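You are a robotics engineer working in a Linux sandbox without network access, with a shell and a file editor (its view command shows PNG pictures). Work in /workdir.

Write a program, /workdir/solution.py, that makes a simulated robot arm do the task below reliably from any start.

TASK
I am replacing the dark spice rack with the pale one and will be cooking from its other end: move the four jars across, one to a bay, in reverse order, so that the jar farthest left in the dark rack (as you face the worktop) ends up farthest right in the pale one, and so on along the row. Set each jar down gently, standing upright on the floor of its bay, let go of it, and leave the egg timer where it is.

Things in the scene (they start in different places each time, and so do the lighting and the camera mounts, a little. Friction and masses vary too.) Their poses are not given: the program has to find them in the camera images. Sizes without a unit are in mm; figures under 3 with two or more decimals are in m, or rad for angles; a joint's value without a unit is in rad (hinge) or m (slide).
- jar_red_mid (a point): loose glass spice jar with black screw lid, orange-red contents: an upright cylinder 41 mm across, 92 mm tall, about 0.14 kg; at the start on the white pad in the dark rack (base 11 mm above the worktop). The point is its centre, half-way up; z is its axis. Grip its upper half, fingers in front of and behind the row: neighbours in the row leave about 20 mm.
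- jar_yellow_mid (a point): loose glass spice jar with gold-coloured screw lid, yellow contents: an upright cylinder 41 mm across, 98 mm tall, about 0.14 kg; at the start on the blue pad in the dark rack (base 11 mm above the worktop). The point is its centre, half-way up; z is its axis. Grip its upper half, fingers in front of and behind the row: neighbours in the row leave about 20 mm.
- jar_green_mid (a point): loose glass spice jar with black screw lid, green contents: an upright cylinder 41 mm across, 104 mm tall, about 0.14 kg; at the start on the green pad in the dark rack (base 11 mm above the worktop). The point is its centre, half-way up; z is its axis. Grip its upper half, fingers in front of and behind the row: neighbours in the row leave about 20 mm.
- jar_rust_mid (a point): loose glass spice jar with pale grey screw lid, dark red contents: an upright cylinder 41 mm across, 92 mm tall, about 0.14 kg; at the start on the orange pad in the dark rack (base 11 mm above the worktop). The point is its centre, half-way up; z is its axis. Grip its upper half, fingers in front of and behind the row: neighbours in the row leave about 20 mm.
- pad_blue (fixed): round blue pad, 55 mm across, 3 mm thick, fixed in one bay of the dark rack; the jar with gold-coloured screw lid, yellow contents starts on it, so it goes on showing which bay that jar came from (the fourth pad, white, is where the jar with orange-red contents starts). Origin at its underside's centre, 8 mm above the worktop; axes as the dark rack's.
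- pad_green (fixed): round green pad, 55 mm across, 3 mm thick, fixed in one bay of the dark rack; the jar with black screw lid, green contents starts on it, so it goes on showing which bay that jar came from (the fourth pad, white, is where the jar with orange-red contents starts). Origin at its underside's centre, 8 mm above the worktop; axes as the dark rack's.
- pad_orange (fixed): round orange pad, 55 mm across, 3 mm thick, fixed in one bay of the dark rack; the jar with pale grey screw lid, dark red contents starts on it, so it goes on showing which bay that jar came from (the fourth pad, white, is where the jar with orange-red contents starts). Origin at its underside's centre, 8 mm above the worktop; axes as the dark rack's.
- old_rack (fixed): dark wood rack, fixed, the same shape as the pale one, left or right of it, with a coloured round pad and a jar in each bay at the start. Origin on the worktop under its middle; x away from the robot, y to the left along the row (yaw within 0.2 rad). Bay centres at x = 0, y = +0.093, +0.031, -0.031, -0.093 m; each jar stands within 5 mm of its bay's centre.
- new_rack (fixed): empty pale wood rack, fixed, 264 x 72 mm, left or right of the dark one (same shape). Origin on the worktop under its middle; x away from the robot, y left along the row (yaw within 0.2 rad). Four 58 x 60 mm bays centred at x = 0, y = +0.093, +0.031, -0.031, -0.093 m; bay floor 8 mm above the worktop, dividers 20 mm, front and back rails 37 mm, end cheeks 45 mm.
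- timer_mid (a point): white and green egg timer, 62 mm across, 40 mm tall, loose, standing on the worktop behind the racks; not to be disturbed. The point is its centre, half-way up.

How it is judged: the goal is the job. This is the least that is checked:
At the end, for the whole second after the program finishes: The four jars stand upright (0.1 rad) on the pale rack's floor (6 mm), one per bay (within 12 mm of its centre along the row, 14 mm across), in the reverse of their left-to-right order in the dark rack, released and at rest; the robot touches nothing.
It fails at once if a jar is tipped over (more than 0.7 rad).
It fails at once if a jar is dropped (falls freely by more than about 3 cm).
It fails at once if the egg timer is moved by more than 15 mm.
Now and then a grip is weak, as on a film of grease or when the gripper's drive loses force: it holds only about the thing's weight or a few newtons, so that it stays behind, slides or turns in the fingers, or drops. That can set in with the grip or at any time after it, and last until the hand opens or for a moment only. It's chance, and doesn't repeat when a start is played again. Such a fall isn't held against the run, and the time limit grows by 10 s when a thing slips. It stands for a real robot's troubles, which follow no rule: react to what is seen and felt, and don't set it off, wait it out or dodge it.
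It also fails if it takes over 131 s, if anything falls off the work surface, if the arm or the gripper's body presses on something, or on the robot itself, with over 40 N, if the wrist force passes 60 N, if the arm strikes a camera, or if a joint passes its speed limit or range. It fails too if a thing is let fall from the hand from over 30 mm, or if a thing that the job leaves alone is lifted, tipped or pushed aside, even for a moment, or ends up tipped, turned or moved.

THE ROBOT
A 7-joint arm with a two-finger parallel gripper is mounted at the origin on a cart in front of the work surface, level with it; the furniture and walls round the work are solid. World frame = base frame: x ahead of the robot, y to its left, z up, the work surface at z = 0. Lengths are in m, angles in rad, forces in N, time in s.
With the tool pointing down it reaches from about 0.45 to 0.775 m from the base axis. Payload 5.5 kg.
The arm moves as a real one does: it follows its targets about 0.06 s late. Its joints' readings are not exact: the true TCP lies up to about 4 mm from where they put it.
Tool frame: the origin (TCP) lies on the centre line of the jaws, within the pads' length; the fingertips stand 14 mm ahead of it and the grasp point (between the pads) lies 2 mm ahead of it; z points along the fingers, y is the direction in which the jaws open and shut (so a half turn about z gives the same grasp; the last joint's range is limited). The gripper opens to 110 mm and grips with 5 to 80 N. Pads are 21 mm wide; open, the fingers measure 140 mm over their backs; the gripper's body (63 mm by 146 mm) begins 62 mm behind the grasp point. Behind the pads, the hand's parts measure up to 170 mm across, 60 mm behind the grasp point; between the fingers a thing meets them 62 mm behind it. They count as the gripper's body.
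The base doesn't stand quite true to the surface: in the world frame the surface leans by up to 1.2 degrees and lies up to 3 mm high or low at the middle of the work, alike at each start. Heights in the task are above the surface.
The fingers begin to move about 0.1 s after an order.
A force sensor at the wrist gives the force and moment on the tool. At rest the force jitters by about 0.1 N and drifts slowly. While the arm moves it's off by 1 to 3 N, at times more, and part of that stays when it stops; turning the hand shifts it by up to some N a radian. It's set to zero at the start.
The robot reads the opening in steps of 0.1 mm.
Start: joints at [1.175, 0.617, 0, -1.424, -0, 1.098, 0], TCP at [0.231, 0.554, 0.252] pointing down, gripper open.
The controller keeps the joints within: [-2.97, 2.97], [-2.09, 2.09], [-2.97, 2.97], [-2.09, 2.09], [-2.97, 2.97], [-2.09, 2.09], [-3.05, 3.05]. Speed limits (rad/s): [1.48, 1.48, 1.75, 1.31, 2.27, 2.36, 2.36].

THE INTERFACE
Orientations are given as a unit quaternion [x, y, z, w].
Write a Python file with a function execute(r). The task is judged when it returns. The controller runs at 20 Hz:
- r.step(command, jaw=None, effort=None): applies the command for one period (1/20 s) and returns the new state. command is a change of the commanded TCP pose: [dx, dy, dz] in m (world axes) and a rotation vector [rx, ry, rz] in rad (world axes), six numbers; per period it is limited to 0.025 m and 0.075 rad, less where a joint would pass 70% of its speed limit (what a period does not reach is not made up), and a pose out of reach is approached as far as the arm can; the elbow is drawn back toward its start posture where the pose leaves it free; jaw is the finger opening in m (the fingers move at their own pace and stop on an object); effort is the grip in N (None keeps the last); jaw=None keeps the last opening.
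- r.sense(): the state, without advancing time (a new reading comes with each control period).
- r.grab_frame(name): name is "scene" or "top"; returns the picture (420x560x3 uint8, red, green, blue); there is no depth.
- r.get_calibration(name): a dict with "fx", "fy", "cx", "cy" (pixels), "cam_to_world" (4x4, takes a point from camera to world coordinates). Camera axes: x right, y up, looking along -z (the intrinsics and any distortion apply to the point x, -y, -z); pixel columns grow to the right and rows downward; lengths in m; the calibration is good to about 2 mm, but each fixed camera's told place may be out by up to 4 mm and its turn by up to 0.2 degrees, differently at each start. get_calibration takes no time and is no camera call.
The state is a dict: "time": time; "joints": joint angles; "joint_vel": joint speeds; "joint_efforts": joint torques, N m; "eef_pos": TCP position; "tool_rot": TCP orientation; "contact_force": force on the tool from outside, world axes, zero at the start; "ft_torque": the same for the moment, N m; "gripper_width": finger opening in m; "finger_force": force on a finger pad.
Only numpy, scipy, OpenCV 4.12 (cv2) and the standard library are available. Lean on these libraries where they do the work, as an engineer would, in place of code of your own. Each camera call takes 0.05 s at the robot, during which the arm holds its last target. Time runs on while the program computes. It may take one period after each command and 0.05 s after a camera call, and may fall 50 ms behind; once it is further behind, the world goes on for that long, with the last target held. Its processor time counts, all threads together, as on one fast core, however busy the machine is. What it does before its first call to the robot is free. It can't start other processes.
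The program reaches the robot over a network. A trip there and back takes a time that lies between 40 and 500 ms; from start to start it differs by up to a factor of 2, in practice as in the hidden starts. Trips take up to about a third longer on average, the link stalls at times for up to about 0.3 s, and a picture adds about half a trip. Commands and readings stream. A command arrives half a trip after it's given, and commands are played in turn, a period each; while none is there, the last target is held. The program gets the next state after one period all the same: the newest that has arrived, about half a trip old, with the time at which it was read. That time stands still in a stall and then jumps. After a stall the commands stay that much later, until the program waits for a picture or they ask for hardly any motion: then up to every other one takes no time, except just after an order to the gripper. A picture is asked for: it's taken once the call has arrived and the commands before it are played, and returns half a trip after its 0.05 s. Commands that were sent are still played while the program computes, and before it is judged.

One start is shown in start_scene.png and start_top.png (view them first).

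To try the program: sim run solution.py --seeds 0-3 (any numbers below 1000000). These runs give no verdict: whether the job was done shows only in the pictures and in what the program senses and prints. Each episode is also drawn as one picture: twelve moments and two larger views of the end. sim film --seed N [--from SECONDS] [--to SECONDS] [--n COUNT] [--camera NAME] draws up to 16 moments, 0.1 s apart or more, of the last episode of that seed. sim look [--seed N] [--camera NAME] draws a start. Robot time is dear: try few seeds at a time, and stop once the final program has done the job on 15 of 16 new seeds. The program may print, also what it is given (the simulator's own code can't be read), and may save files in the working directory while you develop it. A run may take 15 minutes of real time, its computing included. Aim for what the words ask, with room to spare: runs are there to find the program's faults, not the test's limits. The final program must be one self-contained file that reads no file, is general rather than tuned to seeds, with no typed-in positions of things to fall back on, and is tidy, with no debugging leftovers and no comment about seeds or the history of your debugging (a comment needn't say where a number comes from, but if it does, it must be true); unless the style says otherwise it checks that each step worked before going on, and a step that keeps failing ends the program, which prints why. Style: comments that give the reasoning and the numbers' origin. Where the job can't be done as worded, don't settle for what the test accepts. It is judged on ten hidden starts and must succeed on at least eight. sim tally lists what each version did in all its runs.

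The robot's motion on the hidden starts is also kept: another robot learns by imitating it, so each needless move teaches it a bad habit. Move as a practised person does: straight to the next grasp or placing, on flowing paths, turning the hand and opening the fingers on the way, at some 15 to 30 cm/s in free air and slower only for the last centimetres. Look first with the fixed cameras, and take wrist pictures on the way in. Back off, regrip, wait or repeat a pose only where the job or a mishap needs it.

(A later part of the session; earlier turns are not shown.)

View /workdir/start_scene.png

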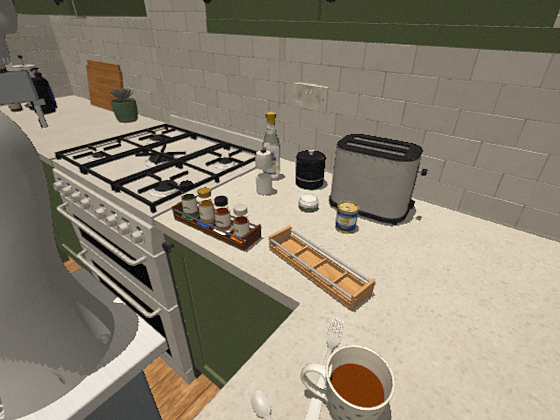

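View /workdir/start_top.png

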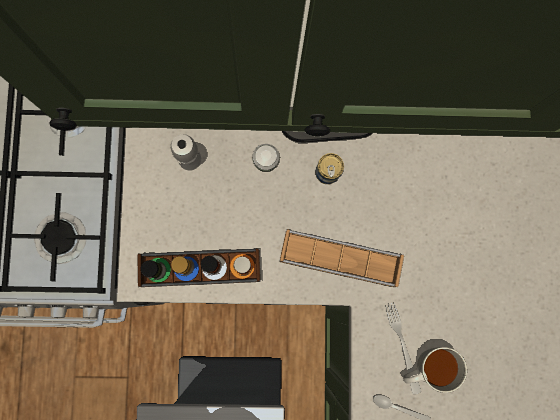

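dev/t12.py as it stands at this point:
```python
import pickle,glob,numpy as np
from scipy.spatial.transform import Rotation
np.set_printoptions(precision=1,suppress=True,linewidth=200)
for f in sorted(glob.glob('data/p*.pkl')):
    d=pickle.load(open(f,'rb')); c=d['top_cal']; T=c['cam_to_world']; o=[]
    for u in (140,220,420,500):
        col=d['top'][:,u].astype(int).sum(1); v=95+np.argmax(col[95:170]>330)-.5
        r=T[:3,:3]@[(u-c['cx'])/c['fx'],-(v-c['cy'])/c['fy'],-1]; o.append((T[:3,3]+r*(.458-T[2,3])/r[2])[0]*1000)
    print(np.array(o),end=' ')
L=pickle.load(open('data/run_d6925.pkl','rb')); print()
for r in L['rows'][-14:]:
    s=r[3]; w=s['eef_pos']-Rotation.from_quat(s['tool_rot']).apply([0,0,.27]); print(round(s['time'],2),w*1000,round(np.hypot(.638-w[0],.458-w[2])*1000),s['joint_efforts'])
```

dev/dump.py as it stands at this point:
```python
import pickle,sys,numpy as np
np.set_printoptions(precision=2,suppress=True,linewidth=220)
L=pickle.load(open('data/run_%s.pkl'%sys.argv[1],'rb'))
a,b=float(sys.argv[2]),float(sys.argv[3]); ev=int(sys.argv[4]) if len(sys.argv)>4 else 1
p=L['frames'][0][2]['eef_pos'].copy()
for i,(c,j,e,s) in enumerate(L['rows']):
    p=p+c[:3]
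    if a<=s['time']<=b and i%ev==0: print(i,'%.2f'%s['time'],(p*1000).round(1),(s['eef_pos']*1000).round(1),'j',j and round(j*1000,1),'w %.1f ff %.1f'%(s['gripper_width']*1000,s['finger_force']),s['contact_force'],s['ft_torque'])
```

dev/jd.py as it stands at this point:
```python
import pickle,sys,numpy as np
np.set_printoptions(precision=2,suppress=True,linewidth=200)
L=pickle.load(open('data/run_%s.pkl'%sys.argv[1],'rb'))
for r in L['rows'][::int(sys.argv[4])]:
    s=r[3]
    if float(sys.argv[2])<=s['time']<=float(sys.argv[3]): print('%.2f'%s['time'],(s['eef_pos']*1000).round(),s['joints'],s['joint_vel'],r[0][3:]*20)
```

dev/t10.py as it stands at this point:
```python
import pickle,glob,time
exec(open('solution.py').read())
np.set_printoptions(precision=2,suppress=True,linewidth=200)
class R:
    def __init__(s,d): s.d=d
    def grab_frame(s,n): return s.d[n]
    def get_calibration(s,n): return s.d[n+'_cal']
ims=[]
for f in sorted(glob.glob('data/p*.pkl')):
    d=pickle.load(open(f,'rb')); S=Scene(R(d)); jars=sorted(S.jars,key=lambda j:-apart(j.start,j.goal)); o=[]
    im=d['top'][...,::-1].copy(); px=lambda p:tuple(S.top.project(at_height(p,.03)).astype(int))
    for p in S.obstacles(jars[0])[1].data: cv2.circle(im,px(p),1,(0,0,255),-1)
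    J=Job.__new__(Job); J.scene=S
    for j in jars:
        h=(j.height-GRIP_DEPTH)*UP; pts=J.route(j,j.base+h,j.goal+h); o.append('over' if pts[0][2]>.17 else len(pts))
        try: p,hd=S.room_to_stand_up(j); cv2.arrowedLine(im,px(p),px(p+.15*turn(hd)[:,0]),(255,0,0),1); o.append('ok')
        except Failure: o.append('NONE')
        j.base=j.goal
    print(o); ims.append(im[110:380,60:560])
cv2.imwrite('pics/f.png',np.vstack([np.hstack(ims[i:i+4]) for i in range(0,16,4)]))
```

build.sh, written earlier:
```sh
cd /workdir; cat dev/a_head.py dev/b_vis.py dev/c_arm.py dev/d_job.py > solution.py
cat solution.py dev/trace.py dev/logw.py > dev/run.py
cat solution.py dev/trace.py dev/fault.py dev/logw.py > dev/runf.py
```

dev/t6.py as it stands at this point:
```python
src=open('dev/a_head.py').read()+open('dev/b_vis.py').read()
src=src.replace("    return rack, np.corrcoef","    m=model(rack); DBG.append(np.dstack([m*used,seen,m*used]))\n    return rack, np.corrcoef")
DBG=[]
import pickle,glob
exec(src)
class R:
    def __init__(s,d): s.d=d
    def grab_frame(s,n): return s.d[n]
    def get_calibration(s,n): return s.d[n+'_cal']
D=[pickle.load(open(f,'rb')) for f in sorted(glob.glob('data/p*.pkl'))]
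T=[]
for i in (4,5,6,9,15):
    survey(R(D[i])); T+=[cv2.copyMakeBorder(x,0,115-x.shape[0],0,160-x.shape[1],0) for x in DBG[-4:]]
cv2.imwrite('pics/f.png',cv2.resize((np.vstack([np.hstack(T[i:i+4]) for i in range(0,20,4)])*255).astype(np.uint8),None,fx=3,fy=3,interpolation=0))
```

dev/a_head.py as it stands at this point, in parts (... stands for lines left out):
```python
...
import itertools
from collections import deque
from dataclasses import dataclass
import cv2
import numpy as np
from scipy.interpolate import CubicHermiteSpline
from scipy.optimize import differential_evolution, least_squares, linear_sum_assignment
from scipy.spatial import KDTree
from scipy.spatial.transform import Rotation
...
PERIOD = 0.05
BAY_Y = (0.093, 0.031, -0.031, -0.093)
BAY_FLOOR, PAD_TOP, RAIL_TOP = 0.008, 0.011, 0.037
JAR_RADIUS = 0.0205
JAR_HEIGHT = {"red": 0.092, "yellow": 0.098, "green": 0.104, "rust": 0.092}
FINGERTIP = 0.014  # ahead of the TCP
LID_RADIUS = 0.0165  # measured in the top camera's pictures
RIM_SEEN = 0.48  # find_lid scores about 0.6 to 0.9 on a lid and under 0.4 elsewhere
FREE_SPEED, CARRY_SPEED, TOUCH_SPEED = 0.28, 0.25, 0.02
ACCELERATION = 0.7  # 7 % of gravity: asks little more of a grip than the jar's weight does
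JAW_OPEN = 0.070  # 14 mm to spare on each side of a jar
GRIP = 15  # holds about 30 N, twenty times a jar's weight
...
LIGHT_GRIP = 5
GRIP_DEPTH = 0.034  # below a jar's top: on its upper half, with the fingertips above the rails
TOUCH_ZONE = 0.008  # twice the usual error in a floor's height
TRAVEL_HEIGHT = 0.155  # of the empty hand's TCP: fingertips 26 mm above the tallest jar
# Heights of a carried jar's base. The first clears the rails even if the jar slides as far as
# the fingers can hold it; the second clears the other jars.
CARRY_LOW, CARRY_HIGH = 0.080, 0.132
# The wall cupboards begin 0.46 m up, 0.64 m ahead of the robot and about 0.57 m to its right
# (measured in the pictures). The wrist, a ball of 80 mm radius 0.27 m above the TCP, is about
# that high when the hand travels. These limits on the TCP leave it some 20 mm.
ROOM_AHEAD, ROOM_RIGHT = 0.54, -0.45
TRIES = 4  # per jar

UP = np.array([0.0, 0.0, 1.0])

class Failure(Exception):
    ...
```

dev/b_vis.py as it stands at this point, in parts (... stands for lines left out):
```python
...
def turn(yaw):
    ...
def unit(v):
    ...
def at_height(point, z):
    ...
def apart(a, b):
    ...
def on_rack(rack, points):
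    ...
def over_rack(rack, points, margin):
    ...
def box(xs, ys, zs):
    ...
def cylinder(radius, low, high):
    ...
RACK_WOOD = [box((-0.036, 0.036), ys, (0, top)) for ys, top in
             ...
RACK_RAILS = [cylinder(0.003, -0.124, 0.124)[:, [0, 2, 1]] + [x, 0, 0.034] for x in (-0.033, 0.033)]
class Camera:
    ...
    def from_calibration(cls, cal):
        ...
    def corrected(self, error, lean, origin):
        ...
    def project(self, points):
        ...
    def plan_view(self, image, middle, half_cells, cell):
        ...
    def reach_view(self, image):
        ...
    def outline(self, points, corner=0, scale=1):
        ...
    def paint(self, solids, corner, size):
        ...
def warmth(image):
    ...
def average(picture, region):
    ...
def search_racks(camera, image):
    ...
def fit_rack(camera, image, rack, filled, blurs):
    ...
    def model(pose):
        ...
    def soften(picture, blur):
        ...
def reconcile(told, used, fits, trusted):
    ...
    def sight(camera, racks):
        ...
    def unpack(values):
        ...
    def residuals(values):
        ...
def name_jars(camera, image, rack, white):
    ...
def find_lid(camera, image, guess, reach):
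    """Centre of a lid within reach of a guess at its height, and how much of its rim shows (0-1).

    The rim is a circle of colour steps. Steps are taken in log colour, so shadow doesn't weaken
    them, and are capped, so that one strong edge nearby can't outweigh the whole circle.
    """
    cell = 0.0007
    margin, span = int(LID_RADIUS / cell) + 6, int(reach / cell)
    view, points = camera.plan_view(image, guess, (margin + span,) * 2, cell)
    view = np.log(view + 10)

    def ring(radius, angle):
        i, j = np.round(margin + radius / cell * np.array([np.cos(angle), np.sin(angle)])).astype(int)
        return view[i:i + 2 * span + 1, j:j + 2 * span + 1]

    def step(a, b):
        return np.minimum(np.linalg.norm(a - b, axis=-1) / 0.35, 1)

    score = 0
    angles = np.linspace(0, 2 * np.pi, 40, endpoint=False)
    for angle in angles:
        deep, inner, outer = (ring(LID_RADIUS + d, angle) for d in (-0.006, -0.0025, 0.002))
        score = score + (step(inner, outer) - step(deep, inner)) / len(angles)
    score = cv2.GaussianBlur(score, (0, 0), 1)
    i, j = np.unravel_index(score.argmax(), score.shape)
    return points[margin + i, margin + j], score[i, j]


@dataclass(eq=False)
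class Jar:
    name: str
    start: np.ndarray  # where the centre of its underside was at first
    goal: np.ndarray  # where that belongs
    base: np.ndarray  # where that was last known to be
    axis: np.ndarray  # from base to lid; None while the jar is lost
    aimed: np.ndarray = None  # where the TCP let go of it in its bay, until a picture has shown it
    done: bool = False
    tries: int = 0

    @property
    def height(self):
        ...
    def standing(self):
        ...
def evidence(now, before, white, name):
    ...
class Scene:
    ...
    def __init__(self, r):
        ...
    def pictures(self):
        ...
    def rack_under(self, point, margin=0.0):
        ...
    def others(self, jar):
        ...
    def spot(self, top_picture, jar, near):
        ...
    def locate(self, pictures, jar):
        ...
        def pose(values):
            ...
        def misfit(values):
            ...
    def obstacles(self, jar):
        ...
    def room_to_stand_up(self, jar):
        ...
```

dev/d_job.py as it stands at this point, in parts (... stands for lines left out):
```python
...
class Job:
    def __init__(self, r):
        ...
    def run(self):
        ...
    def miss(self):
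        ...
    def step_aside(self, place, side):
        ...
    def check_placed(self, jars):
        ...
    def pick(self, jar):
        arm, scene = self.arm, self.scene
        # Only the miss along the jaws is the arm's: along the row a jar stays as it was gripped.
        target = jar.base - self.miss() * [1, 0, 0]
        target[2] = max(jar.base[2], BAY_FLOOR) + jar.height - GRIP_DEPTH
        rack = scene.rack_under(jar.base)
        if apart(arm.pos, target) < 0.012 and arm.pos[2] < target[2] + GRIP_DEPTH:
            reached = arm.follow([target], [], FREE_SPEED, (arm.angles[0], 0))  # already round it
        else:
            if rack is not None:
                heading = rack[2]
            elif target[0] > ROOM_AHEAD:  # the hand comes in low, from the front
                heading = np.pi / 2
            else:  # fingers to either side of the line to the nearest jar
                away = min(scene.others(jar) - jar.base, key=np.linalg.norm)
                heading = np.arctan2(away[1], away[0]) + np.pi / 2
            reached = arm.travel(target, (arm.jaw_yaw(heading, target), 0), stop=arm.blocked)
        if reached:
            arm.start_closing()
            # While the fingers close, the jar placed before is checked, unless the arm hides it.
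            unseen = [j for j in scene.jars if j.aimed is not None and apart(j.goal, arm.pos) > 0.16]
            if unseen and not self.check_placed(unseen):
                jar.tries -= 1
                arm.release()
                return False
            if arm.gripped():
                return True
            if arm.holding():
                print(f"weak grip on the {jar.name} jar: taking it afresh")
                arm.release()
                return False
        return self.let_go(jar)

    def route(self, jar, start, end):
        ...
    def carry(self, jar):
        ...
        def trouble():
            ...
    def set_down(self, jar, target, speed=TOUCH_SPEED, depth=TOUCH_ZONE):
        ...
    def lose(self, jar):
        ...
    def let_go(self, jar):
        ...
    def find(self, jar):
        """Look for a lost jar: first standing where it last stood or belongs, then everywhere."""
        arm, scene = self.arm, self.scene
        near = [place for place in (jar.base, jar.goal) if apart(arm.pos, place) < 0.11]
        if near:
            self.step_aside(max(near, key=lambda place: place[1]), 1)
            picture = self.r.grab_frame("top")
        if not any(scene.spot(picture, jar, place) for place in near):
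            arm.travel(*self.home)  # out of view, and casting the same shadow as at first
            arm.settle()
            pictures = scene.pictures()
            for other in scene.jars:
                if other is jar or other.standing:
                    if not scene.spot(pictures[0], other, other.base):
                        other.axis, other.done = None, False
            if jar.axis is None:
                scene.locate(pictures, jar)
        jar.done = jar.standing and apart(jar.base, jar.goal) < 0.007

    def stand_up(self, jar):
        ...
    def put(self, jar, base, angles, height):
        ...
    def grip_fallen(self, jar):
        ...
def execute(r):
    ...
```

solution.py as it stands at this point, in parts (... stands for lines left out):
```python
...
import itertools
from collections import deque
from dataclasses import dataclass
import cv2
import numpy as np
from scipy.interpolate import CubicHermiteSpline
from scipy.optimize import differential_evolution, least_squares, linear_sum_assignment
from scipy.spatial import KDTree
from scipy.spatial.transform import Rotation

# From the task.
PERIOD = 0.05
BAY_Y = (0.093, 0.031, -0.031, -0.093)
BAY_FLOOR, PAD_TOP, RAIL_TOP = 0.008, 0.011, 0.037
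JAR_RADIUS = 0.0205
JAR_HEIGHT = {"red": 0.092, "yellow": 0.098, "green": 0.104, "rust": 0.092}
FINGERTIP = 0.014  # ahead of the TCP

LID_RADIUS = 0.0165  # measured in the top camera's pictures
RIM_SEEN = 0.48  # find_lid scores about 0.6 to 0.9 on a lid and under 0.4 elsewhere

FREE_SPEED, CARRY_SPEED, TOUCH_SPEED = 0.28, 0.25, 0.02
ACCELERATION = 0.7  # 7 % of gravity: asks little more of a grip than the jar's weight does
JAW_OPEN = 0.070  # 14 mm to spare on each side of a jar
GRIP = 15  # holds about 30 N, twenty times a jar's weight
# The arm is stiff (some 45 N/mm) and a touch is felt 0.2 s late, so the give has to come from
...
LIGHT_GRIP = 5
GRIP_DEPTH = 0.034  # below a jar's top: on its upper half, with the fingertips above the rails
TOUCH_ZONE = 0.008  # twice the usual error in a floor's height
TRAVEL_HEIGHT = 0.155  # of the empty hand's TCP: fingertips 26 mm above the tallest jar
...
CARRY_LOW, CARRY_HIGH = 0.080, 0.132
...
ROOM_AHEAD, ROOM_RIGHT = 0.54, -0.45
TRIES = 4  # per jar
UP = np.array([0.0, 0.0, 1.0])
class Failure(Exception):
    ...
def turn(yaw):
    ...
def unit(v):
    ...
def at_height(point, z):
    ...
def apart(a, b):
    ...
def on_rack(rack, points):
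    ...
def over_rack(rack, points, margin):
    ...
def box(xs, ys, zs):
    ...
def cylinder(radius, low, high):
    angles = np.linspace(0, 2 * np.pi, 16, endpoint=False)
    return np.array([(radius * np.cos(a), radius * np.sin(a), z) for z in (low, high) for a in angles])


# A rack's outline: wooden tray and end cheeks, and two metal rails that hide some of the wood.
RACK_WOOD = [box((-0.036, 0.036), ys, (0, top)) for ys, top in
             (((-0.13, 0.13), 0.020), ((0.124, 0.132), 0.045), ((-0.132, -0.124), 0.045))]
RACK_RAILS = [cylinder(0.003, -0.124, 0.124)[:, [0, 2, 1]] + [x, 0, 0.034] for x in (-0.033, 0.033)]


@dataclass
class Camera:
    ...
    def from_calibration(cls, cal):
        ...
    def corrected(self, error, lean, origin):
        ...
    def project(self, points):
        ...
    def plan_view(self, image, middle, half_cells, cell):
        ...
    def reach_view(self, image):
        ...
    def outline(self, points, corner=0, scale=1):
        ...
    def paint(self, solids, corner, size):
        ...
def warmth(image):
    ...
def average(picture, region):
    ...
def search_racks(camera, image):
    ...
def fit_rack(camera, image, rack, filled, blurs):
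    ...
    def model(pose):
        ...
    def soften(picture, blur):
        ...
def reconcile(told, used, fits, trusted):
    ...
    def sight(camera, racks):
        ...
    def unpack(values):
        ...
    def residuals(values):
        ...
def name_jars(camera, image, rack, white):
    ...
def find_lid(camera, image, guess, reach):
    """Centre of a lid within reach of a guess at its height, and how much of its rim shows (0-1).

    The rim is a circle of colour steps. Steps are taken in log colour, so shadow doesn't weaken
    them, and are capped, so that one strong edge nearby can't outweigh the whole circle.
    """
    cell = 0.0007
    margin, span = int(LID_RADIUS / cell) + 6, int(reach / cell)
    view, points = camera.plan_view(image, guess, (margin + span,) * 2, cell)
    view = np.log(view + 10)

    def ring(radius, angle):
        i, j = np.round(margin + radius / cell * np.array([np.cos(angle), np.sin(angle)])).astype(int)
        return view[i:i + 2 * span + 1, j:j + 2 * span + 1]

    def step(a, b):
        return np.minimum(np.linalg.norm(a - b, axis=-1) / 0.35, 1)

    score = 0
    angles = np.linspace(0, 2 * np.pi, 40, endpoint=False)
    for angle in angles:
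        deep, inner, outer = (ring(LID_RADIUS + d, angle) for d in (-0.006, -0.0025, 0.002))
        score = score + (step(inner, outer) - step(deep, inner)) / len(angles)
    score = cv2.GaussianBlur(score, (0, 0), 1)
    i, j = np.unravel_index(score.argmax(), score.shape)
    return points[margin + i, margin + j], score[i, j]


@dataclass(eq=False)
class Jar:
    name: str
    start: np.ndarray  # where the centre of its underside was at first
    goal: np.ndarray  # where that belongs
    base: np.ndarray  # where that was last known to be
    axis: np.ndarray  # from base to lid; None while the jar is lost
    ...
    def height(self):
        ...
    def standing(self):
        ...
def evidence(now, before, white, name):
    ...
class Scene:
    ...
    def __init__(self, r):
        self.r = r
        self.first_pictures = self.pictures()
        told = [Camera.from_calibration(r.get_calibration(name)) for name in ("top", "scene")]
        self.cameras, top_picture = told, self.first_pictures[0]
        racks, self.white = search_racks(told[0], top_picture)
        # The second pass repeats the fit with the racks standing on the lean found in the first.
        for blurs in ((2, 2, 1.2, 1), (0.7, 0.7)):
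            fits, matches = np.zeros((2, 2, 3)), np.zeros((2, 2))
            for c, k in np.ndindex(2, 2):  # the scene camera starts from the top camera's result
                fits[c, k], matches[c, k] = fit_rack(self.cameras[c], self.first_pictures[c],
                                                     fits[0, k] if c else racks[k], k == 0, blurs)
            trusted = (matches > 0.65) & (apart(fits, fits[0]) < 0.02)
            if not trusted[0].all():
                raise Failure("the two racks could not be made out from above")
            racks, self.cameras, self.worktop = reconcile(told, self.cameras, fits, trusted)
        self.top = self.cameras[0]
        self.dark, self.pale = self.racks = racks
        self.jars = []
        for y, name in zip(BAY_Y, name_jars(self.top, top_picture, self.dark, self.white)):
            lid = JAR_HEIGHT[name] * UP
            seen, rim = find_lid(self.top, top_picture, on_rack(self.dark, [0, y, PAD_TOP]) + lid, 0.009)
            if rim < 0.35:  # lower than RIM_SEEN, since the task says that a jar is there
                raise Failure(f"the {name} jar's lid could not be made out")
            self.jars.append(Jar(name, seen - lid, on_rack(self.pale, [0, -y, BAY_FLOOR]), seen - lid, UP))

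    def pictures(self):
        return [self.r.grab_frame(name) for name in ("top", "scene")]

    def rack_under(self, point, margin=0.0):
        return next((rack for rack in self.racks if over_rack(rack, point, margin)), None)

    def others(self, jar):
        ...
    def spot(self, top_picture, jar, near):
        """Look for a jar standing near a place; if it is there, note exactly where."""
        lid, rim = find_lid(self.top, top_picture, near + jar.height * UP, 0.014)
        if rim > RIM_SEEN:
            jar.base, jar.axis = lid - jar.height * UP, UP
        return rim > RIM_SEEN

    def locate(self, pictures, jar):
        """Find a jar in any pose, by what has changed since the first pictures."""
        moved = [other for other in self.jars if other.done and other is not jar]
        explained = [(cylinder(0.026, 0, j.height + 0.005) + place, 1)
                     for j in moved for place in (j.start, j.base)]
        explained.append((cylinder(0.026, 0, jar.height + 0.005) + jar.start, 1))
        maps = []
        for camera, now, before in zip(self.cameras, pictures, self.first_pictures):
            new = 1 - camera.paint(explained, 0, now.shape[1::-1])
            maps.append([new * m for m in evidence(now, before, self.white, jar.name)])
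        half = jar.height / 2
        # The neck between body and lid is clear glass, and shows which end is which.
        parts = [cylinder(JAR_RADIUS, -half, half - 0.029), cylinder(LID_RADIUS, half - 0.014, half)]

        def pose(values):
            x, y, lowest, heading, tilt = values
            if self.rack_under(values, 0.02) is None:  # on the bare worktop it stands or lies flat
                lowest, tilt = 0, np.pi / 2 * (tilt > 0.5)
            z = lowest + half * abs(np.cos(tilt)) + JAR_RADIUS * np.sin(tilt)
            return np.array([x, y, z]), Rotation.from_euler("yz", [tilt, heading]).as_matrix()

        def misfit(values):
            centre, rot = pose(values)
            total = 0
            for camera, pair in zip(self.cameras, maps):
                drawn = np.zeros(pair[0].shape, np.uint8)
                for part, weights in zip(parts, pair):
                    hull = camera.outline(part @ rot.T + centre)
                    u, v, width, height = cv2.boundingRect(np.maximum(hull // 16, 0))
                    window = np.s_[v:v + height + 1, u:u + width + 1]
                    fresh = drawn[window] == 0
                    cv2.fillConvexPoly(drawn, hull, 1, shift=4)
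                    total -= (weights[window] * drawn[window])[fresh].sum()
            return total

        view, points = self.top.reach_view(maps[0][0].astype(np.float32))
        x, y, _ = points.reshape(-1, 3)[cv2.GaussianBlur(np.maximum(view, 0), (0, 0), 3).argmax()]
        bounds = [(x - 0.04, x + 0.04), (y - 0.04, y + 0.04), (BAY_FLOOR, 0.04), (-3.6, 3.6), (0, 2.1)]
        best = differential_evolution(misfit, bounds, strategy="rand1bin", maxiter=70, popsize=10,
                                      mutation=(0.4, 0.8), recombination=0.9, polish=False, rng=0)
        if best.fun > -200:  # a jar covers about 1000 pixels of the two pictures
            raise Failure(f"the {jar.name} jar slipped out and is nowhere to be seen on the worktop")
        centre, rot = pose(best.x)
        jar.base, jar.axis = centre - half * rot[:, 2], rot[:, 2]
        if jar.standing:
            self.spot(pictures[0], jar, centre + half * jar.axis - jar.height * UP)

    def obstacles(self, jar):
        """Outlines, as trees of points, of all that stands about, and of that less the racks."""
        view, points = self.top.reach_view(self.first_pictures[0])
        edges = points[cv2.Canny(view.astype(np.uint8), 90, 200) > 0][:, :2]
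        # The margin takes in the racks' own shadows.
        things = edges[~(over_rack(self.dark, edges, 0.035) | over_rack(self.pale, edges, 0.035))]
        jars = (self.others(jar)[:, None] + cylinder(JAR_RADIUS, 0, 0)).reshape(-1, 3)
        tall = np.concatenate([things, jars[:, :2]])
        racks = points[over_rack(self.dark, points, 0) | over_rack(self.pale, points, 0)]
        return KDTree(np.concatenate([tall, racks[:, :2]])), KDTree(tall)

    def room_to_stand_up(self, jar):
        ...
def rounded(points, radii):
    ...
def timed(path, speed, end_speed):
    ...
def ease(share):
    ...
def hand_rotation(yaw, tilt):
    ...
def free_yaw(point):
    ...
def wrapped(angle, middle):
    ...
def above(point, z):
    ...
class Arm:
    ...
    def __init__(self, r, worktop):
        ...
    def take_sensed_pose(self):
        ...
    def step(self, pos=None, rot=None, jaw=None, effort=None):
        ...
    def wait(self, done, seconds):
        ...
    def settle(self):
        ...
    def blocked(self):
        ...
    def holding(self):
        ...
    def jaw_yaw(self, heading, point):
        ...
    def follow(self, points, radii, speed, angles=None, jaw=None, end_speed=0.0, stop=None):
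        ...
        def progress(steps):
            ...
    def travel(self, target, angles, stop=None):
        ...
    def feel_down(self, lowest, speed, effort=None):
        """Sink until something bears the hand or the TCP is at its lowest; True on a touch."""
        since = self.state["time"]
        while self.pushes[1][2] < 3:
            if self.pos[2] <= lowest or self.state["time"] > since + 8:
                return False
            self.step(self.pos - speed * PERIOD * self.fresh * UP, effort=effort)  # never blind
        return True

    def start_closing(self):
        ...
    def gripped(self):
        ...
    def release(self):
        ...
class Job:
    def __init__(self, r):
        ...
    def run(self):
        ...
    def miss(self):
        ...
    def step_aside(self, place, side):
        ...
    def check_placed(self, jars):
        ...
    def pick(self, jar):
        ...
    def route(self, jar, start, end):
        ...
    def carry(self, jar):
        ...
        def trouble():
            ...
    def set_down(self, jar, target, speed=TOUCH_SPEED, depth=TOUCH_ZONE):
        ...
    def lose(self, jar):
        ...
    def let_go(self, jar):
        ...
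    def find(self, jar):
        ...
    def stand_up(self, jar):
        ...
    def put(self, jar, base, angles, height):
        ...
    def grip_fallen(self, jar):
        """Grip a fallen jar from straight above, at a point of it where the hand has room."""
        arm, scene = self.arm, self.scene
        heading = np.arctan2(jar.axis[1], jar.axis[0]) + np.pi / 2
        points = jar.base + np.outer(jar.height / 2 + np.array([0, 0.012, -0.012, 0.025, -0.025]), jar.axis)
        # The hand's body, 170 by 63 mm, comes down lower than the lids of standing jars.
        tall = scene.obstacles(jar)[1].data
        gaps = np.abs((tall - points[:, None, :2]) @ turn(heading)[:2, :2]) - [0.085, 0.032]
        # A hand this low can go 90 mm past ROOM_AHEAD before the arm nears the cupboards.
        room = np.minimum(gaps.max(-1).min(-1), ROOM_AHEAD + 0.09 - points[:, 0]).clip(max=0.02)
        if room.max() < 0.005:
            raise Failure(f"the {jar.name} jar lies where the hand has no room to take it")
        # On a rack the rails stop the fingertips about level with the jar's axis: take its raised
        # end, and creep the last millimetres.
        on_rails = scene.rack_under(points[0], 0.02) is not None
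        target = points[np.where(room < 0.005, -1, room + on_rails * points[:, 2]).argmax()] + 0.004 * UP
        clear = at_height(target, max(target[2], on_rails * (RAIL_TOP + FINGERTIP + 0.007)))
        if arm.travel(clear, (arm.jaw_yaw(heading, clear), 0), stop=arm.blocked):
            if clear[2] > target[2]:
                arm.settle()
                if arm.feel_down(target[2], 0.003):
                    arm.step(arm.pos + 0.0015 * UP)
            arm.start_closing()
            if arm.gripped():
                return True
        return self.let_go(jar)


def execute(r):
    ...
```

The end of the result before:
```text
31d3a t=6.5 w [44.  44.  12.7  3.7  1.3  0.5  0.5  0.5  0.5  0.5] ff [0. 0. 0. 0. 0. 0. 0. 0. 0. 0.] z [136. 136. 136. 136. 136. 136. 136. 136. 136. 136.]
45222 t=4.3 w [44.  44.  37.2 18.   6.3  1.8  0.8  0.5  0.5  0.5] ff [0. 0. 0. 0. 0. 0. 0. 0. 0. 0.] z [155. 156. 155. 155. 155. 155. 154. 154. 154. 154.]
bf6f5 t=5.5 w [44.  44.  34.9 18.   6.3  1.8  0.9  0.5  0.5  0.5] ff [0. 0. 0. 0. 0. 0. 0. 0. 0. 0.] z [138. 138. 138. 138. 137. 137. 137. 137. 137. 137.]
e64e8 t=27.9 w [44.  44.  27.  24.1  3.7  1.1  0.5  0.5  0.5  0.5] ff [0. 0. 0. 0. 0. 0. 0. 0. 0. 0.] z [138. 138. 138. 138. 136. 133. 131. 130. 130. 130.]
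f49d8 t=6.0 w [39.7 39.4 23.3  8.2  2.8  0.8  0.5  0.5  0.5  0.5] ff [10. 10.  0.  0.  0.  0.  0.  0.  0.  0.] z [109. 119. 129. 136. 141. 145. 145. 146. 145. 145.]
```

```bash
cd /workdir && cat > dev/t12.py <<'EOF'
import pickle,glob,numpy as np,sys
sys.path.insert(0,'.')
import solution as S
class R:
    def __init__(s,d): s.d=d
    def get_calibration(s,n): return s.d['cal'][n]
    def grab_frame(s,n): return next(f[3] for f in s.d['frames'] if f[0]==n)
on=[];off=[];first=[]
for f in sorted(glob.glob('data/run_*.pkl')):
    d=pickle.load(open(f,'rb'))
    try: sc=S.Scene(R(d))
    except Exception as e: print(f,e); continue
    tops=[x[3] for x in d['frames'] if x[0]=='top']
    a=[S.find_lid(sc.top,tops[-1],j.goal+j.height*S.UP,0.014)[1] for j in sc.jars]
    b=[S.find_lid(sc.top,tops[0],j.goal+j.height*S.UP,0.014)[1] for j in sc.jars]
    c=[S.find_lid(sc.top,tops[0],j.start+j.height*S.UP,0.009)[1] for j in sc.jars]
    e=[S.find_lid(sc.top,tops[-1],j.start+j.height*S.UP,0.014)[1] for j in sc.jars]
    print(f[-9:-4],np.round(a,2),np.round(b,2),np.round(c,2),np.round(e,2),[j.name for j in sc.jars])
EOF
python3 dev/t12.py
```

```text
2975a [0.74 0.69 0.91 0.74] [0.37 0.32 0.29 0.32] [0.8  0.77 0.89 0.88] [0.4  0.22 0.23 0.21] ['green', 'red', 'rust', 'yellow']
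2f809 [0.74 0.76 0.87 0.87] [0.35 0.37 0.26 0.37] [0.81 0.76 0.89 0.9 ] [0.19 0.05 0.3  0.18] ['red', 'green', 'yellow', 'rust']
31d3a [0.73 0.91 0.87 0.77] [0.37 0.35 0.37 0.38] [0.76 0.9  0.88 0.8 ] [0.45 0.14 0.38 0.22] ['green', 'rust', 'yellow', 'red']
3fc9e [0.9  0.75 0.59 0.66] [0.38 0.35 0.35 0.35] [0.89 0.73 0.7  0.88] [0.23 0.24 0.33 0.21] ['rust', 'green', 'red', 'yellow']
45222 [0.64 0.79 0.92 0.83] [0.42 0.34 0.35 0.34] [0.56 0.76 0.91 0.91] [0.44 0.17 0.18 0.28] ['green', 'red', 'rust', 'yellow']
5ab68 [0.76 0.9  0.88 0.71] [0.31 0.34 0.34 0.32] [0.72 0.91 0.88 0.77] [0.18 0.24 0.24 0.51] ['green', 'rust', 'yellow', 'red']
613b2 [0.89 0.68 0.91 0.69] [0.3  0.32 0.31 0.31] [0.89 0.73 0.9  0.74] [0.23 0.19 0.26 0.32] ['yellow', 'red', 'rust', 'green']
83b4f [0.79 0.87 0.74 0.91] [0.33 0.34 0.31 0.3 ] [0.79 0.89 0.79 0.9 ] [0.37 0.37 0.29 0.14] ['red', 'yellow', 'green', 'rust']
8caac [0.62 0.76 0.89 0.91] [0.34 0.28 0.33 0.36] [0.78 0.76 0.87 0.89] [0.38 0.25 0.3  0.25] ['red', 'green', 'yellow', 'rust']
8f3cf [0.9  0.72 0.88 0.7 ] [0.33 0.31 0.4  0.34] [0.89 0.8  0.88 0.74] [0.38 0.16 0.15 0.44] ['rust', 'green', 'yellow', 'red']
9513e [0.89 0.88 0.75 0.76] [0.3  0.36 0.36 0.36] [0.91 0.88 0.8  0.82] [0.33 0.28 0.05 0.19] ['rust', 'yellow', 'red', 'green']
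96c3d [0.91 0.81 0.82 0.65] [0.29 0.3  0.29 0.33] [0.9  0.91 0.68 0.74] [0.29 0.11 0.22 0.27] ['rust', 'yellow', 'red', 'green']
9fabb [0.38 0.32 0.31 0.35] [0.38 0.32 0.31 0.35] [0.88 0.71 0.9  0.73] [0.88 0.71 0.9  0.73] ['yellow', 'red', 'rust', 'green']
a62e4 [0.38 0.33 0.49 0.41] [0.38 0.33 0.41 0.36] [0.9  0.87 0.65 0.71] [0.33 0.32 0.33 0.36] ['rust', 'yellow', 'red', 'green']
b483a [0.8  0.72 0.86 0.91] [0.38 0.33 0.34 0.37] [0.58 0.53 0.89 0.92] [0.07 0.34 0.2  0.47] ['red', 'green', 'yellow', 'rust']
b69a7 [0.7  0.91 0.89 0.72] [0.3  0.33 0.36 0.36] [0.7  0.89 0.89 0.79] [0.18 0.12 0.19 0.28] ['red', 'rust', 'yellow', 'green']
bf6f5 [0.36 0.3  0.32 0.31] [0.36 0.3  0.32 0.32] [0.88 0.74 0.76 0.87] [0.35 0.75 0.77 0.87] ['rust', 'red', 'green', 'yellow']
c1ec1 [0.83 0.8  0.72 0.91] [0.32 0.36 0.33 0.31] [0.83 0.9  0.69 0.91] [0.49 0.21 0.22 0.24] ['red', 'yellow', 'green', 'rust']
c23f1 [0.73 0.78 0.73 0.91] [0.47 0.33 0.32 0.3 ] [0.6  0.48 0.89 0.91] [0.48 0.18 0.24 0.25] ['green', 'red', 'yellow', 'rust']
cd14d [0.76 0.73 0.9  0.89] [0.3  0.31 0.28 0.34] [0.69 0.77 0.91 0.88] [0.22 0.25 0.32 0.23] ['red', 'green', 'rust', 'yellow']
d6925 [0.69 0.85 0.72 0.91] [0.33 0.33 0.32 0.3 ] [0.64 0.9  0.58 0.92] [0.16 0.03 0.19 0.38] ['red', 'yellow', 'green', 'rust']
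e1f8e [0.7  0.85 0.92 0.69] [0.36 0.36 0.31 0.27] [0.74 0.91 0.91 0.65] [0.46 0.15 0.14 0.18] ['red', 'yellow', 'rust', 'green']
e64e8 [0.4  0.87 0.69 0.91] [0.39 0.33 0.32 0.35] [0.76 0.87 0.75 0.89] [0.33 0.33 0.33 0.32] ['red', 'yellow', 'green', 'rust']
f49d8 [0.31 0.35 0.3  0.29] [0.31 0.35 0.31 0.28] [0.88 0.9  0.65 0.77] [0.89 0.9  0.69 0.64] ['yellow', 'rust', 'red', 'green']
```

```bash
cd /workdir && python3 - <<'EOF'
p='dev/a_head.py'; s=open(p).read()
s=s.replace("RIM_SEEN = 0.48  # find_lid scores about 0.6 to 0.9 on a lid and under 0.4 elsewhere",
"RIM_SEEN = 0.52  # in the pale rack find_lid gives a lid 0.6 to 0.9, an empty bay 0.3 to 0.47")
open(p,'w').write(s)
p='dev/b_vis.py'; s=open(p).read()
old=s[s.index("            lid = JAR_HEIGHT[name] * UP\n"):s.index("    def pictures(self):")]
new='''            bay, lid = on_rack(self.dark, [0, y, PAD_TOP]), JAR_HEIGHT[name] * UP
            seen, rim = find_lid(self.top, top_picture, bay + lid, 0.009)
            # A black lid may hardly show over the dark rack; its bay's centre is then within 5 mm.
            start = seen - lid if rim > 0.35 else bay
            self.jars.append(Jar(name, start, rim, on_rack(self.pale, [0, -y, BAY_FLOOR]), start, UP))

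'''
s=s.replace(old,new)
s=s.replace('''    goal: np.ndarray  # where that belongs
    base: np.ndarray  # where that was last known to be
''','''    rim: float  # how well its lid showed there
    goal: np.ndarray  # where its underside belongs
    base: np.ndarray  # where its underside was last known to be
''')
old=s[s.index("        if rim > RIM_SEEN:\n"):s.index("    def locate(self")]
new='''        needed = min(RIM_SEEN, 0.8 * jar.rim) if apart(near, jar.start) < 0.015 else RIM_SEEN
        if rim > needed:
            jar.base, jar.axis = lid - jar.height * UP, UP
        return rim > needed

'''
s=s.replace(old,new)
open(p,'w').write(s)
EOF
sh dev/build.sh; grep -n "Jar(" -r dev/*.py | grep -v "^dev/run"; awk 'length>110{print FILENAME": "FNR": "length}' solution.py; cat dev/fault.py; cat dev/plan.txt
```

```text
dev/b_vis.py:311:            self.jars.append(Jar(name, start, rim, on_rack(self.pale, [0, -y, BAY_FLOOR]), start, UP))

# ---- dev fault injection: plan = {carry number: (kind, share of the carry)}
_rng=np.random.default_rng()
_plan=eval(open('/workdir/dev/plan.txt').read())
_carry=Job.carry; _n=[0]
def _faulty(self,jar):
    f=_plan.get(_n[0]); _n[0]+=1
    if not f: return _carry(self,jar)
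    kind,at=f; arm=self.arm; r=arm.r; k=[0]
    if kind=="topple":
        print('   inject topple')
        hang=arm.pos[2]-jar.base[2]; S=self.scene
        if at=="rack":
            c=on_rack(S.pale,[0,-np.sign(jar.goal[1]-S.pale[1])*.031,0]); ang=(arm.jaw_yaw(S.pale[2],c),0); z=.03
            d=np.sign(jar.goal[1]-S.pale[1])*np.sign(turn(ang[0]+np.pi/2)[1,0]); tilt=.75*d
        else:
            c,hd=S.room_to_stand_up(jar); ang=(wrapped(hd-np.pi/2,free_yaw(c)),0); tilt=.7; z=.013
        arm.follow([at_height(arm.pos,.19),np.array([min(c[0],.52),c[1],.19])],[.03],.25,ang)
        t=c+z*UP+hand_rotation(ang[0],tilt).apply([0,0,-hang])
        arm.follow([at_height(t,.115),t+.03*UP],[.02],.15); arm.follow([t+.02*UP],[],.15,(ang[0],tilt)); arm.follow([t],[],.1); arm.step(jaw=.07); arm.wait(lambda:0,.6)
        arm.follow([arm.pos+.04*UP],[],.2); arm.follow([at_height(arm.pos,.1)],[],.2,(ang[0],0))
        return self.lose(jar)
    if at is None: at=int(_rng.integers(12,14+apart(arm.pos,jar.goal)/.0125))
    print("   inject",kind,jar.name,at)
    class W:
        def step(s,c,jaw=None,effort=None):
            i=k[0]-at; k[0]+=1
            n={"drop":6,"stay":12,"slide":1}.get(kind,0)
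            if 0<=i<n: jaw=.0412 if kind=="slide" else .044
            elif n and i==n: jaw=0.
            st=dict(r.step(c,jaw=jaw,effort=effort))
            if kind=="weak" and i>=4: st["finger_force"]*=.68
            if kind in("drop","stay","slide") and 0<=i<n+7: st["finger_force"]=15.
            return st
    arm.r=W()
    try: return _carry(self,jar)
    finally: arm.r=r
Job.carry=_faulty
{3:("drop",15)}
```

```bash
cd /workdir && python3 - <<'EOF'
p='dev/a_head.py'; s=open(p).read()
s=s.replace("# (measured in the pictures). The wrist,","# (judged from the pictures). The wrist,")
open(p,'w').write(s)
p='dev/b_vis.py'; s=open(p).read()
s=s.replace("    tries: int = 0\n","    tries: int = 0\n    searches: int = 0\n")
open(p,'w').write(s)
p='dev/d_job.py'; s=open(p).read()
s=s.replace('''        arm, scene = self.arm, self.scene
        near = [place''','''        arm, scene = self.arm, self.scene
        jar.searches += 1
        if jar.searches > TRIES:
            raise Failure(f"the {jar.name} jar has gone missing {jar.searches} times")
        near = [place''')
open(p,'w').write(s)
EOF
sh dev/build.sh; echo '{1:("stay",0),4:("topple",0)}' > dev/plan.txt; sim run dev/runf.py --seeds 24 2>&1 | tail -40
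```

```text
seed 24: stopped at 45.50 s: the force at the wrist passed 60 N (45.5 s, 0.75 s of it while the program computed)
  peaks (forces smoothed over 0.04 s; joint_speed as a share of its limit): {'wrist_N': 76.91, 'joint_speed': 0.58}
  printed:
       9.9s set red True dz -1.0 maxF 10.6
       13.2s seen [('red', array([-3.8,  1.5]))]
       inject stay yellow 0
    the yellow jar slipped out of the fingers
       15.9s found yellow [ 468.5 -309.1   11. ] [  0.   0. 100.] False
    weak grip on the yellow jar: putting it back to take it afresh
       19.4s set yellow True dz 5.0 maxF 10.6
       24.2s set yellow True dz -3.0 maxF 10.6
       27.1s seen [('yellow', array([0., 0.]))]
       inject topple
       27.2s spot [ 570. -420.    0.] -2.54
    the rust jar slipped out of the fingers
       40.9s found rust [ 561.1 -418.1   20.5] [-83.2 -55.5   0. ] False
    standing the rust jar up
       40.9s spot [ 570. -420.    0.] -2.54
    log 68e8c
seed 24 drawn, picture: /workdir/pics/film_56_24.png
1 run
```

```bash
cd /workdir && python3 dev/dump.py 68e8c 43.5 46 1; python3 dev/jd.py 68e8c 44.5 46 3
```

View /workdir/pics/film_56_24.png

```text
821 43.51 [486.4 -71.4 187.8] [474.1 -10.1 193.8] j 70.0 w 70.0 ff 0.0 [ 0.23  0.56 -0.21] [-0.01  0.03  0.01]
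822 43.58 [488.9 -85.  186.5] [478.  -28.1 192. ] j 70.0 w 70.0 ff 0.0 [-0.42  0.53  0.17] [0.02 0.   0.03]
823 43.62 [491.2 -98.7 185.2] [480.8 -41.7 190.7] j 70.0 w 70.0 ff 0.0 [-1.66 -0.03  0.12] [0.01 0.   0.  ]
824 43.67 [ 493.4 -112.4  183.9] [483.1 -53.1 189.6] j 70.0 w 70.0 ff 0.0 [-1.11  1.24 -0.93] [-0.    0.01  0.01]
825 43.72 [ 495.5 -126.1  182.6] [485.7 -66.7 188.3] j 70.0 w 70.0 ff 0.0 [-1.48 -0.01 -0.89] [-0.01  0.01  0.04]
826 43.76 [ 497.4 -139.9  181.3] [487.7 -78.1 187.2] j 70.0 w 70.0 ff 0.0 [-0.07  0.6   0.01] [ 0. -0. -0.]
827 43.83 [ 499.3 -153.6  180. ] [490.9 -96.3 185.5] j 70.0 w 70.0 ff 0.0 [-0.24  0.43  0.59] [0.   0.02 0.03]
828 43.88 [ 501.  -167.4  178.7] [ 493.1 -110.   184.1] j 70.0 w 70.0 ff 0.0 [-0.78  0.69 -0.7 ] [0.   0.02 0.03]
829 43.92 [ 502.7 -181.2  177.4] [ 495.2 -123.7  182.8] j 70.0 w 70.0 ff 0.0 [-0.23  1.82 -1.43] [0.01 0.02 0.02]
830 43.97 [ 504.2 -194.9  176.1] [ 496.9 -135.2  181.7] j 70.0 w 70.0 ff 0.0 [-1.03  1.16 -1.76] [-0.    0.02  0.02]
831 44.02 [ 505.6 -208.8  174.8] [ 498.8 -148.9  180.4] j 70.0 w 70.0 ff 0.0 [-0.14  1.07 -0.91] [-0.    0.02  0.02]
832 44.08 [ 506.9 -222.6  173.5] [ 500.8 -165.   178.9] j 70.0 w 70.0 ff 0.0 [ 0.32  0.65 -0.1 ] [0.01 0.   0.02]
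833 44.12 [ 508.1 -236.4  172.2] [ 502.5 -178.7  177.6] j 70.0 w 70.0 ff 0.0 [-0.71 -0.89  0.42] [0.01 0.01 0.01]
834 44.16 [ 509.1 -250.2  170.9] [ 503.5 -187.9  176.8] j 70.0 w 70.0 ff 0.0 [ 0.05 -1.1  -0.2 ] [-0.01  0.02  0.  ]
835 44.16 [ 510.1 -264.1  169.6] [ 503.5 -187.9  176.8] j 70.0 w 70.0 ff 0.0 [ 0.05 -1.1  -0.2 ] [-0.01  0.02  0.  ]
836 44.16 [ 511.1 -277.9  168.3] [ 503.5 -187.9  176.8] j 70.0 w 70.0 ff 0.0 [ 0.05 -1.1  -0.2 ] [-0.01  0.02  0.  ]
837 44.33 [ 512.1 -291.8  167. ] [ 508.  -234.   172.4] j 70.0 w 70.0 ff 0.0 [0.51 0.87 0.2 ] [0.   0.   0.02]
838 44.38 [ 513.  -305.6  165.7] [ 509.  -247.8  171.1] j 70.0 w 70.0 ff 0.0 [ 0.59  0.55 -0.57] [-0.01  0.02  0.03]
839 44.42 [ 514.  -319.4  164.4] [ 510.1 -261.7  169.8] j 70.0 w 70.0 ff 0.0 [0.87 1.07 0.87] [0.02 0.02 0.03]
840 44.48 [ 515.  -333.3  163.1] [ 511.1 -275.5  168.5] j 70.0 w 70.0 ff 0.0 [0.42 1.12 1.98] [0.01 0.02 0.02]
841 44.51 [ 516.  -347.1  161.9] [ 511.7 -284.7  167.7] j 70.0 w 70.0 ff 0.0 [-0.6   0.84 -0.01] [0.   0.02 0.02]
842 44.58 [ 516.9 -361.   160.6] [ 513.  -303.2  166. ] j 70.0 w 70.0 ff 0.0 [-0.34  0.82 -0.07] [-0.    0.02  0.01]
843 44.62 [ 517.9 -374.8  159.3] [ 513.8 -314.7  164.9] j 70.0 w 70.0 ff 0.0 [-0.43  2.05 -0.49] [0.01 0.01 0.02]
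844 44.67 [ 518.9 -388.7  158. ] [ 514.8 -328.6  163.6] j 70.0 w 70.0 ff 0.0 [-0.48  0.77 -0.82] [0.01 0.02 0.02]
845 44.73 [ 519.8 -402.4  156.7] [ 515.9 -344.7  162.1] j 70.0 w 70.0 ff 0.0 [-0.02  1.34  0.3 ] [0.01 0.02 0.03]
846 44.77 [ 520.7 -414.7  154.8] [ 516.8 -358.6  160.8] j 70.0 w 70.0 ff 0.0 [0.26 1.67 0.48] [0.01 0.02 0.02]
847 44.81 [ 521.4 -424.7  151.1] [ 517.5 -367.8  160. ] j 70.0 w 70.0 ff 0.0 [0.35 2.13 0.31] [0.02 0.03 0.02]
848 44.88 [ 521.9 -432.4  145.8] [ 518.8 -386.3  158.2] j 70.0 w 70.0 ff 0.0 [-1.43  1.13 -0.16] [0.   0.04 0.01]
849 44.92 [ 522.4 -438.2  138.7] [ 519.6 -397.7  157.1] j 70.0 w 70.0 ff 0.0 [-0.66 -0.8   1.21] [-0.06  0.01  0.02]
850 44.98 [ 522.6 -442.1  129.8] [ 520.6 -412.5  155. ] j 70.0 w 70.0 ff 0.0 [ 0.11 -1.45  2.11] [-0.13  0.02  0.02]
851 45.02 [ 522.8 -444.1  118.7] [ 521.3 -423.   151.7] j 70.0 w 70.0 ff 0.0 [-0.3  -2.34  2.41] [-0.16  0.01  0.01]
852 45.08 [ 522.8 -444.3  105.6] [ 521.8 -431.2  146.7] j 70.0 w 70.0 ff 0.0 [-0.27 -1.43  2.42] [-0.13  0.02  0.02]
853 45.12 [ 522.8 -444.2   91.7] [ 522.2 -436.5  141.1] j 70.0 w 70.0 ff 0.0 [-0.72 -1.56  2.36] [-0.12  0.02  0.02]
854 45.17 [ 522.8 -444.1   77.8] [ 522.6 -441.6  131.3] j 70.0 w 70.0 ff 0.0 [-1.06 -2.07  2.93] [-0.11  0.01  0.01]
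855 45.23 [ 522.8 -444.1   64.8] [ 522.8 -444.   120.6] j 70.0 w 70.0 ff 0.0 [-0.84 -2.55  2.49] [-0.13  0.    0.02]
856 45.27 [ 522.8 -444.    53.5] [ 522.9 -444.6  108. ] j 70.0 w 70.0 ff 0.0 [-0.73 -0.43  2.22] [-0.03  0.    0.01]
857 45.33 [ 522.8 -444.    43.9] [ 522.9 -444.5   94.3] j 70.0 w 70.0 ff 0.0 [-0.35 -0.59  0.18] [0.01 0.01 0.01]
858 45.37 [ 522.8 -443.9   36.1] [ 522.9 -444.3   82.6] j 70.0 w 70.0 ff 0.0 [-0.89 -0.68  0.01] [0.02 0.02 0.02]
859 45.42 [ 522.8 -443.9   30.1] [ 522.8 -444.1   67.2] j 70.0 w 70.0 ff 0.0 [-0.09 -0.64 -2.07] [0.02 0.03 0.01]
44.62 [ 514. -315.  165.] [-0.46  0.74 -0.14 -1.47  0.13  0.94 -1.29] [-0.42  0.35  0.02  0.57  0.01  0.23 -0.21] [ 0.    0.   -0.11]
44.77 [ 517. -359.  161.] [-0.52  0.8  -0.14 -1.38  0.13  0.98 -1.32] [-0.4   0.38  0.03  0.66  0.    0.27 -0.19] [ 0.    0.   -0.08]
44.92 [ 520. -398.  157.] [-0.58  0.85 -0.14 -1.28  0.12  1.02 -1.35] [-0.37  0.41  0.03  0.71 -0.01  0.29 -0.16] [ 0.    0.   -0.05]
45.08 [ 522. -431.  147.] [-0.62  0.91 -0.13 -1.19  0.12  1.05 -1.37] [-0.2   0.37  0.06  0.38 -0.02  0.01 -0.07] [ 0.    0.   -0.06]
45.23 [ 523. -444.  121.] [-0.64  0.97 -0.12 -1.16  0.12  1.03 -1.37] [-0.06  0.36  0.06  0.04 -0.01 -0.32  0.03] [ 0.    0.   -0.03]
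45.37 [ 523. -444.   83.] [-0.65  1.02 -0.11 -1.16  0.12  0.97 -1.37] [-0.03  0.4   0.07  0.01 -0.01 -0.39  0.04] [ 0.    0.   -0.01]
```

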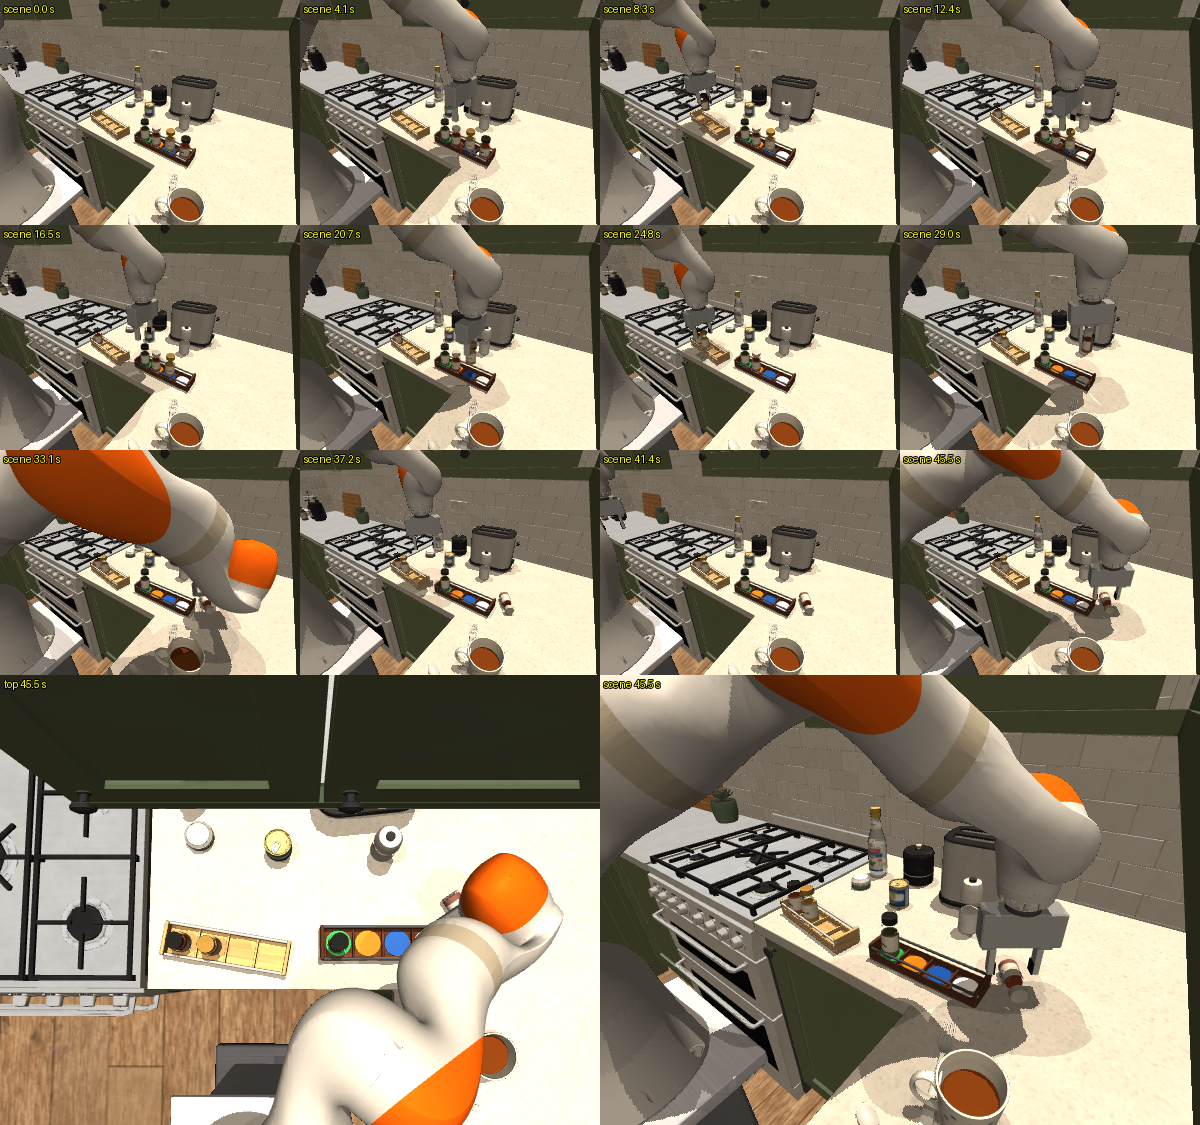

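```bash
cd /workdir && python3 - <<'EOF'
p='dev/a_head.py'; s=open(p).read()
s=s.replace("BAY_FLOOR, PAD_TOP, RAIL_TOP = 0.008, 0.011, 0.037","BAY_FLOOR, PAD_TOP, RACK_TOP = 0.008, 0.011, 0.045")
open(p,'w').write(s)
p='dev/b_vis.py'; s=open(p).read()
s=s.replace("(((-0.13, 0.13), 0.020), ((0.124, 0.132), 0.045), ((-0.132, -0.124), 0.045))]","(((-0.13, 0.13), 0.020), ((0.124, 0.132), RACK_TOP), ((-0.132, -0.124), RACK_TOP))]")
s=s.replace("racks = points[over_rack(self.dark, points, 0) | over_rack(self.pale, points, 0)]","racks = points[over_rack(self.dark, points, 0.003) | over_rack(self.pale, points, 0.003)]")
open(p,'w').write(s)
p='dev/d_job.py'; s=open(p).read()
old=s[s.index("        # The hand's body, 170 by 63 mm"):s.index("        if arm.travel(clear,")]
new='''        on_rails = scene.rack_under(points[0], 0.01) is not None
        everything, tall = scene.obstacles(jar)

        def gap(things, half_size):
            offsets = (things.data - points[:, None, :2]) @ turn(heading)[:2, :2]
            return (np.abs(offsets) - half_size).max(-1).min(-1)

        # The hand's body (170 by 63 mm) comes down lower than standing jars, the open fingers
        # (100 by 21 mm) lower than a rack. So low, the hand can go 90 mm past ROOM_AHEAD.
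        room = np.min([gap(tall, (0.085, 0.032)), gap(tall if on_rails else everything, (0.05, 0.011)),
                       ROOM_AHEAD + 0.09 - points[:, 0]], 0).clip(max=0.02)
        if room.max() < 0.005:
            raise Failure(f"the {jar.name} jar lies where the hand has no room to take it")
        # On a rack the rails stop the fingertips about level with the jar's axis: take its raised
        # end, and creep down to it, so slowly that the stiff arm presses with under 30 N.
        target = points[np.where(room < 0.005, -1, room + on_rails * points[:, 2]).argmax()] + 0.004 * UP
        clear = at_height(target, max(target[2], on_rails * (RACK_TOP + FINGERTIP + 0.005)))
'''
s=s.replace(old,new)
s=s.replace("if arm.feel_down(target[2], 0.003):","if arm.feel_down(target[2], 0.003):")
open(p,'w').write(s)
p='dev/c_arm.py'; s=open(p).read()
s=s.replace('self.state["time"] > since + 8:','self.state["time"] > since + 12:')
open(p,'w').write(s)
EOF
sh dev/build.sh; grep -n RAIL_TOP solution.py; awk 'length>110{print FILENAME": "FNR": "length}' solution.py; python3 dev/t10.py 2>&1 | tail -8;  echo '{2:("topple",0)}' > dev/plan.txt; sim run dev/runf.py --seeds 24 2>&1 | tail -40
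```

```text
[4, 'ok', 4, 'ok', 4, 'ok', 2, 'ok']
[4, 'ok', 4, 'ok', 4, 'ok', 2, 'ok']
['over', 'ok', 4, 'ok', 4, 'NONE', 2, 'ok']
[4, 'ok', 4, 'ok', 4, 'ok', 2, 'ok']
[4, 'ok', 4, 'ok', 4, 'ok', 2, 'ok']
[4, 'ok', 4, 'ok', 4, 'ok', 2, 'ok']
[4, 'ok', 4, 'ok', 4, 'ok', 2, 'ok']
[4, 'ok', 4, 'ok', 4, 'ok', 2, 'ok']
seed 24: ran (78.38 s, 0.73 s of it while the program computed)
  peaks (forces smoothed over 0.04 s; joint_speed as a share of its limit): {'wrist_N': 10.56, 'joint_speed': 0.6}
  printed:
       9.8s set red True dz -1.0 maxF 11.4
       13.1s seen [('red', array([-3.8,  1.5]))]
       16.9s set yellow True dz 0.0 maxF 10.7
       19.7s seen [('yellow', array([0., 0.]))]
       inject topple
       19.7s spot [ 570. -435.    0.] -2.55
    the rust jar slipped out of the fingers
       33.6s found rust [ 569.9 -426.    20.5] [-82.3 -56.9   0. ] False
    standing the rust jar up
       33.6s spot [ 570. -435.    0.] -2.55
       44.1s set rust True dz -1.0 maxF 10.2
       59.5s set rust True dz -7.0 maxF 10.6
       69.7s set rust True dz -3.0 maxF 10.5
       72.1s seen [('rust', array([0.5, 1.5]))]
       75.2s set green True dz -5.0 maxF 10.8
       77.0s seen [('red', array([-3.8,  1.5])), ('yellow', array([0., 0.])), ('rust', array([0.5, 1.5])), ('green', array([ 0.4, -2.1]))]
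    all four jars stand in the pale rack, in reverse order
    log 68e8c
seed 24 drawn, picture: /workdir/pics/film_57_24.png
1 run
```

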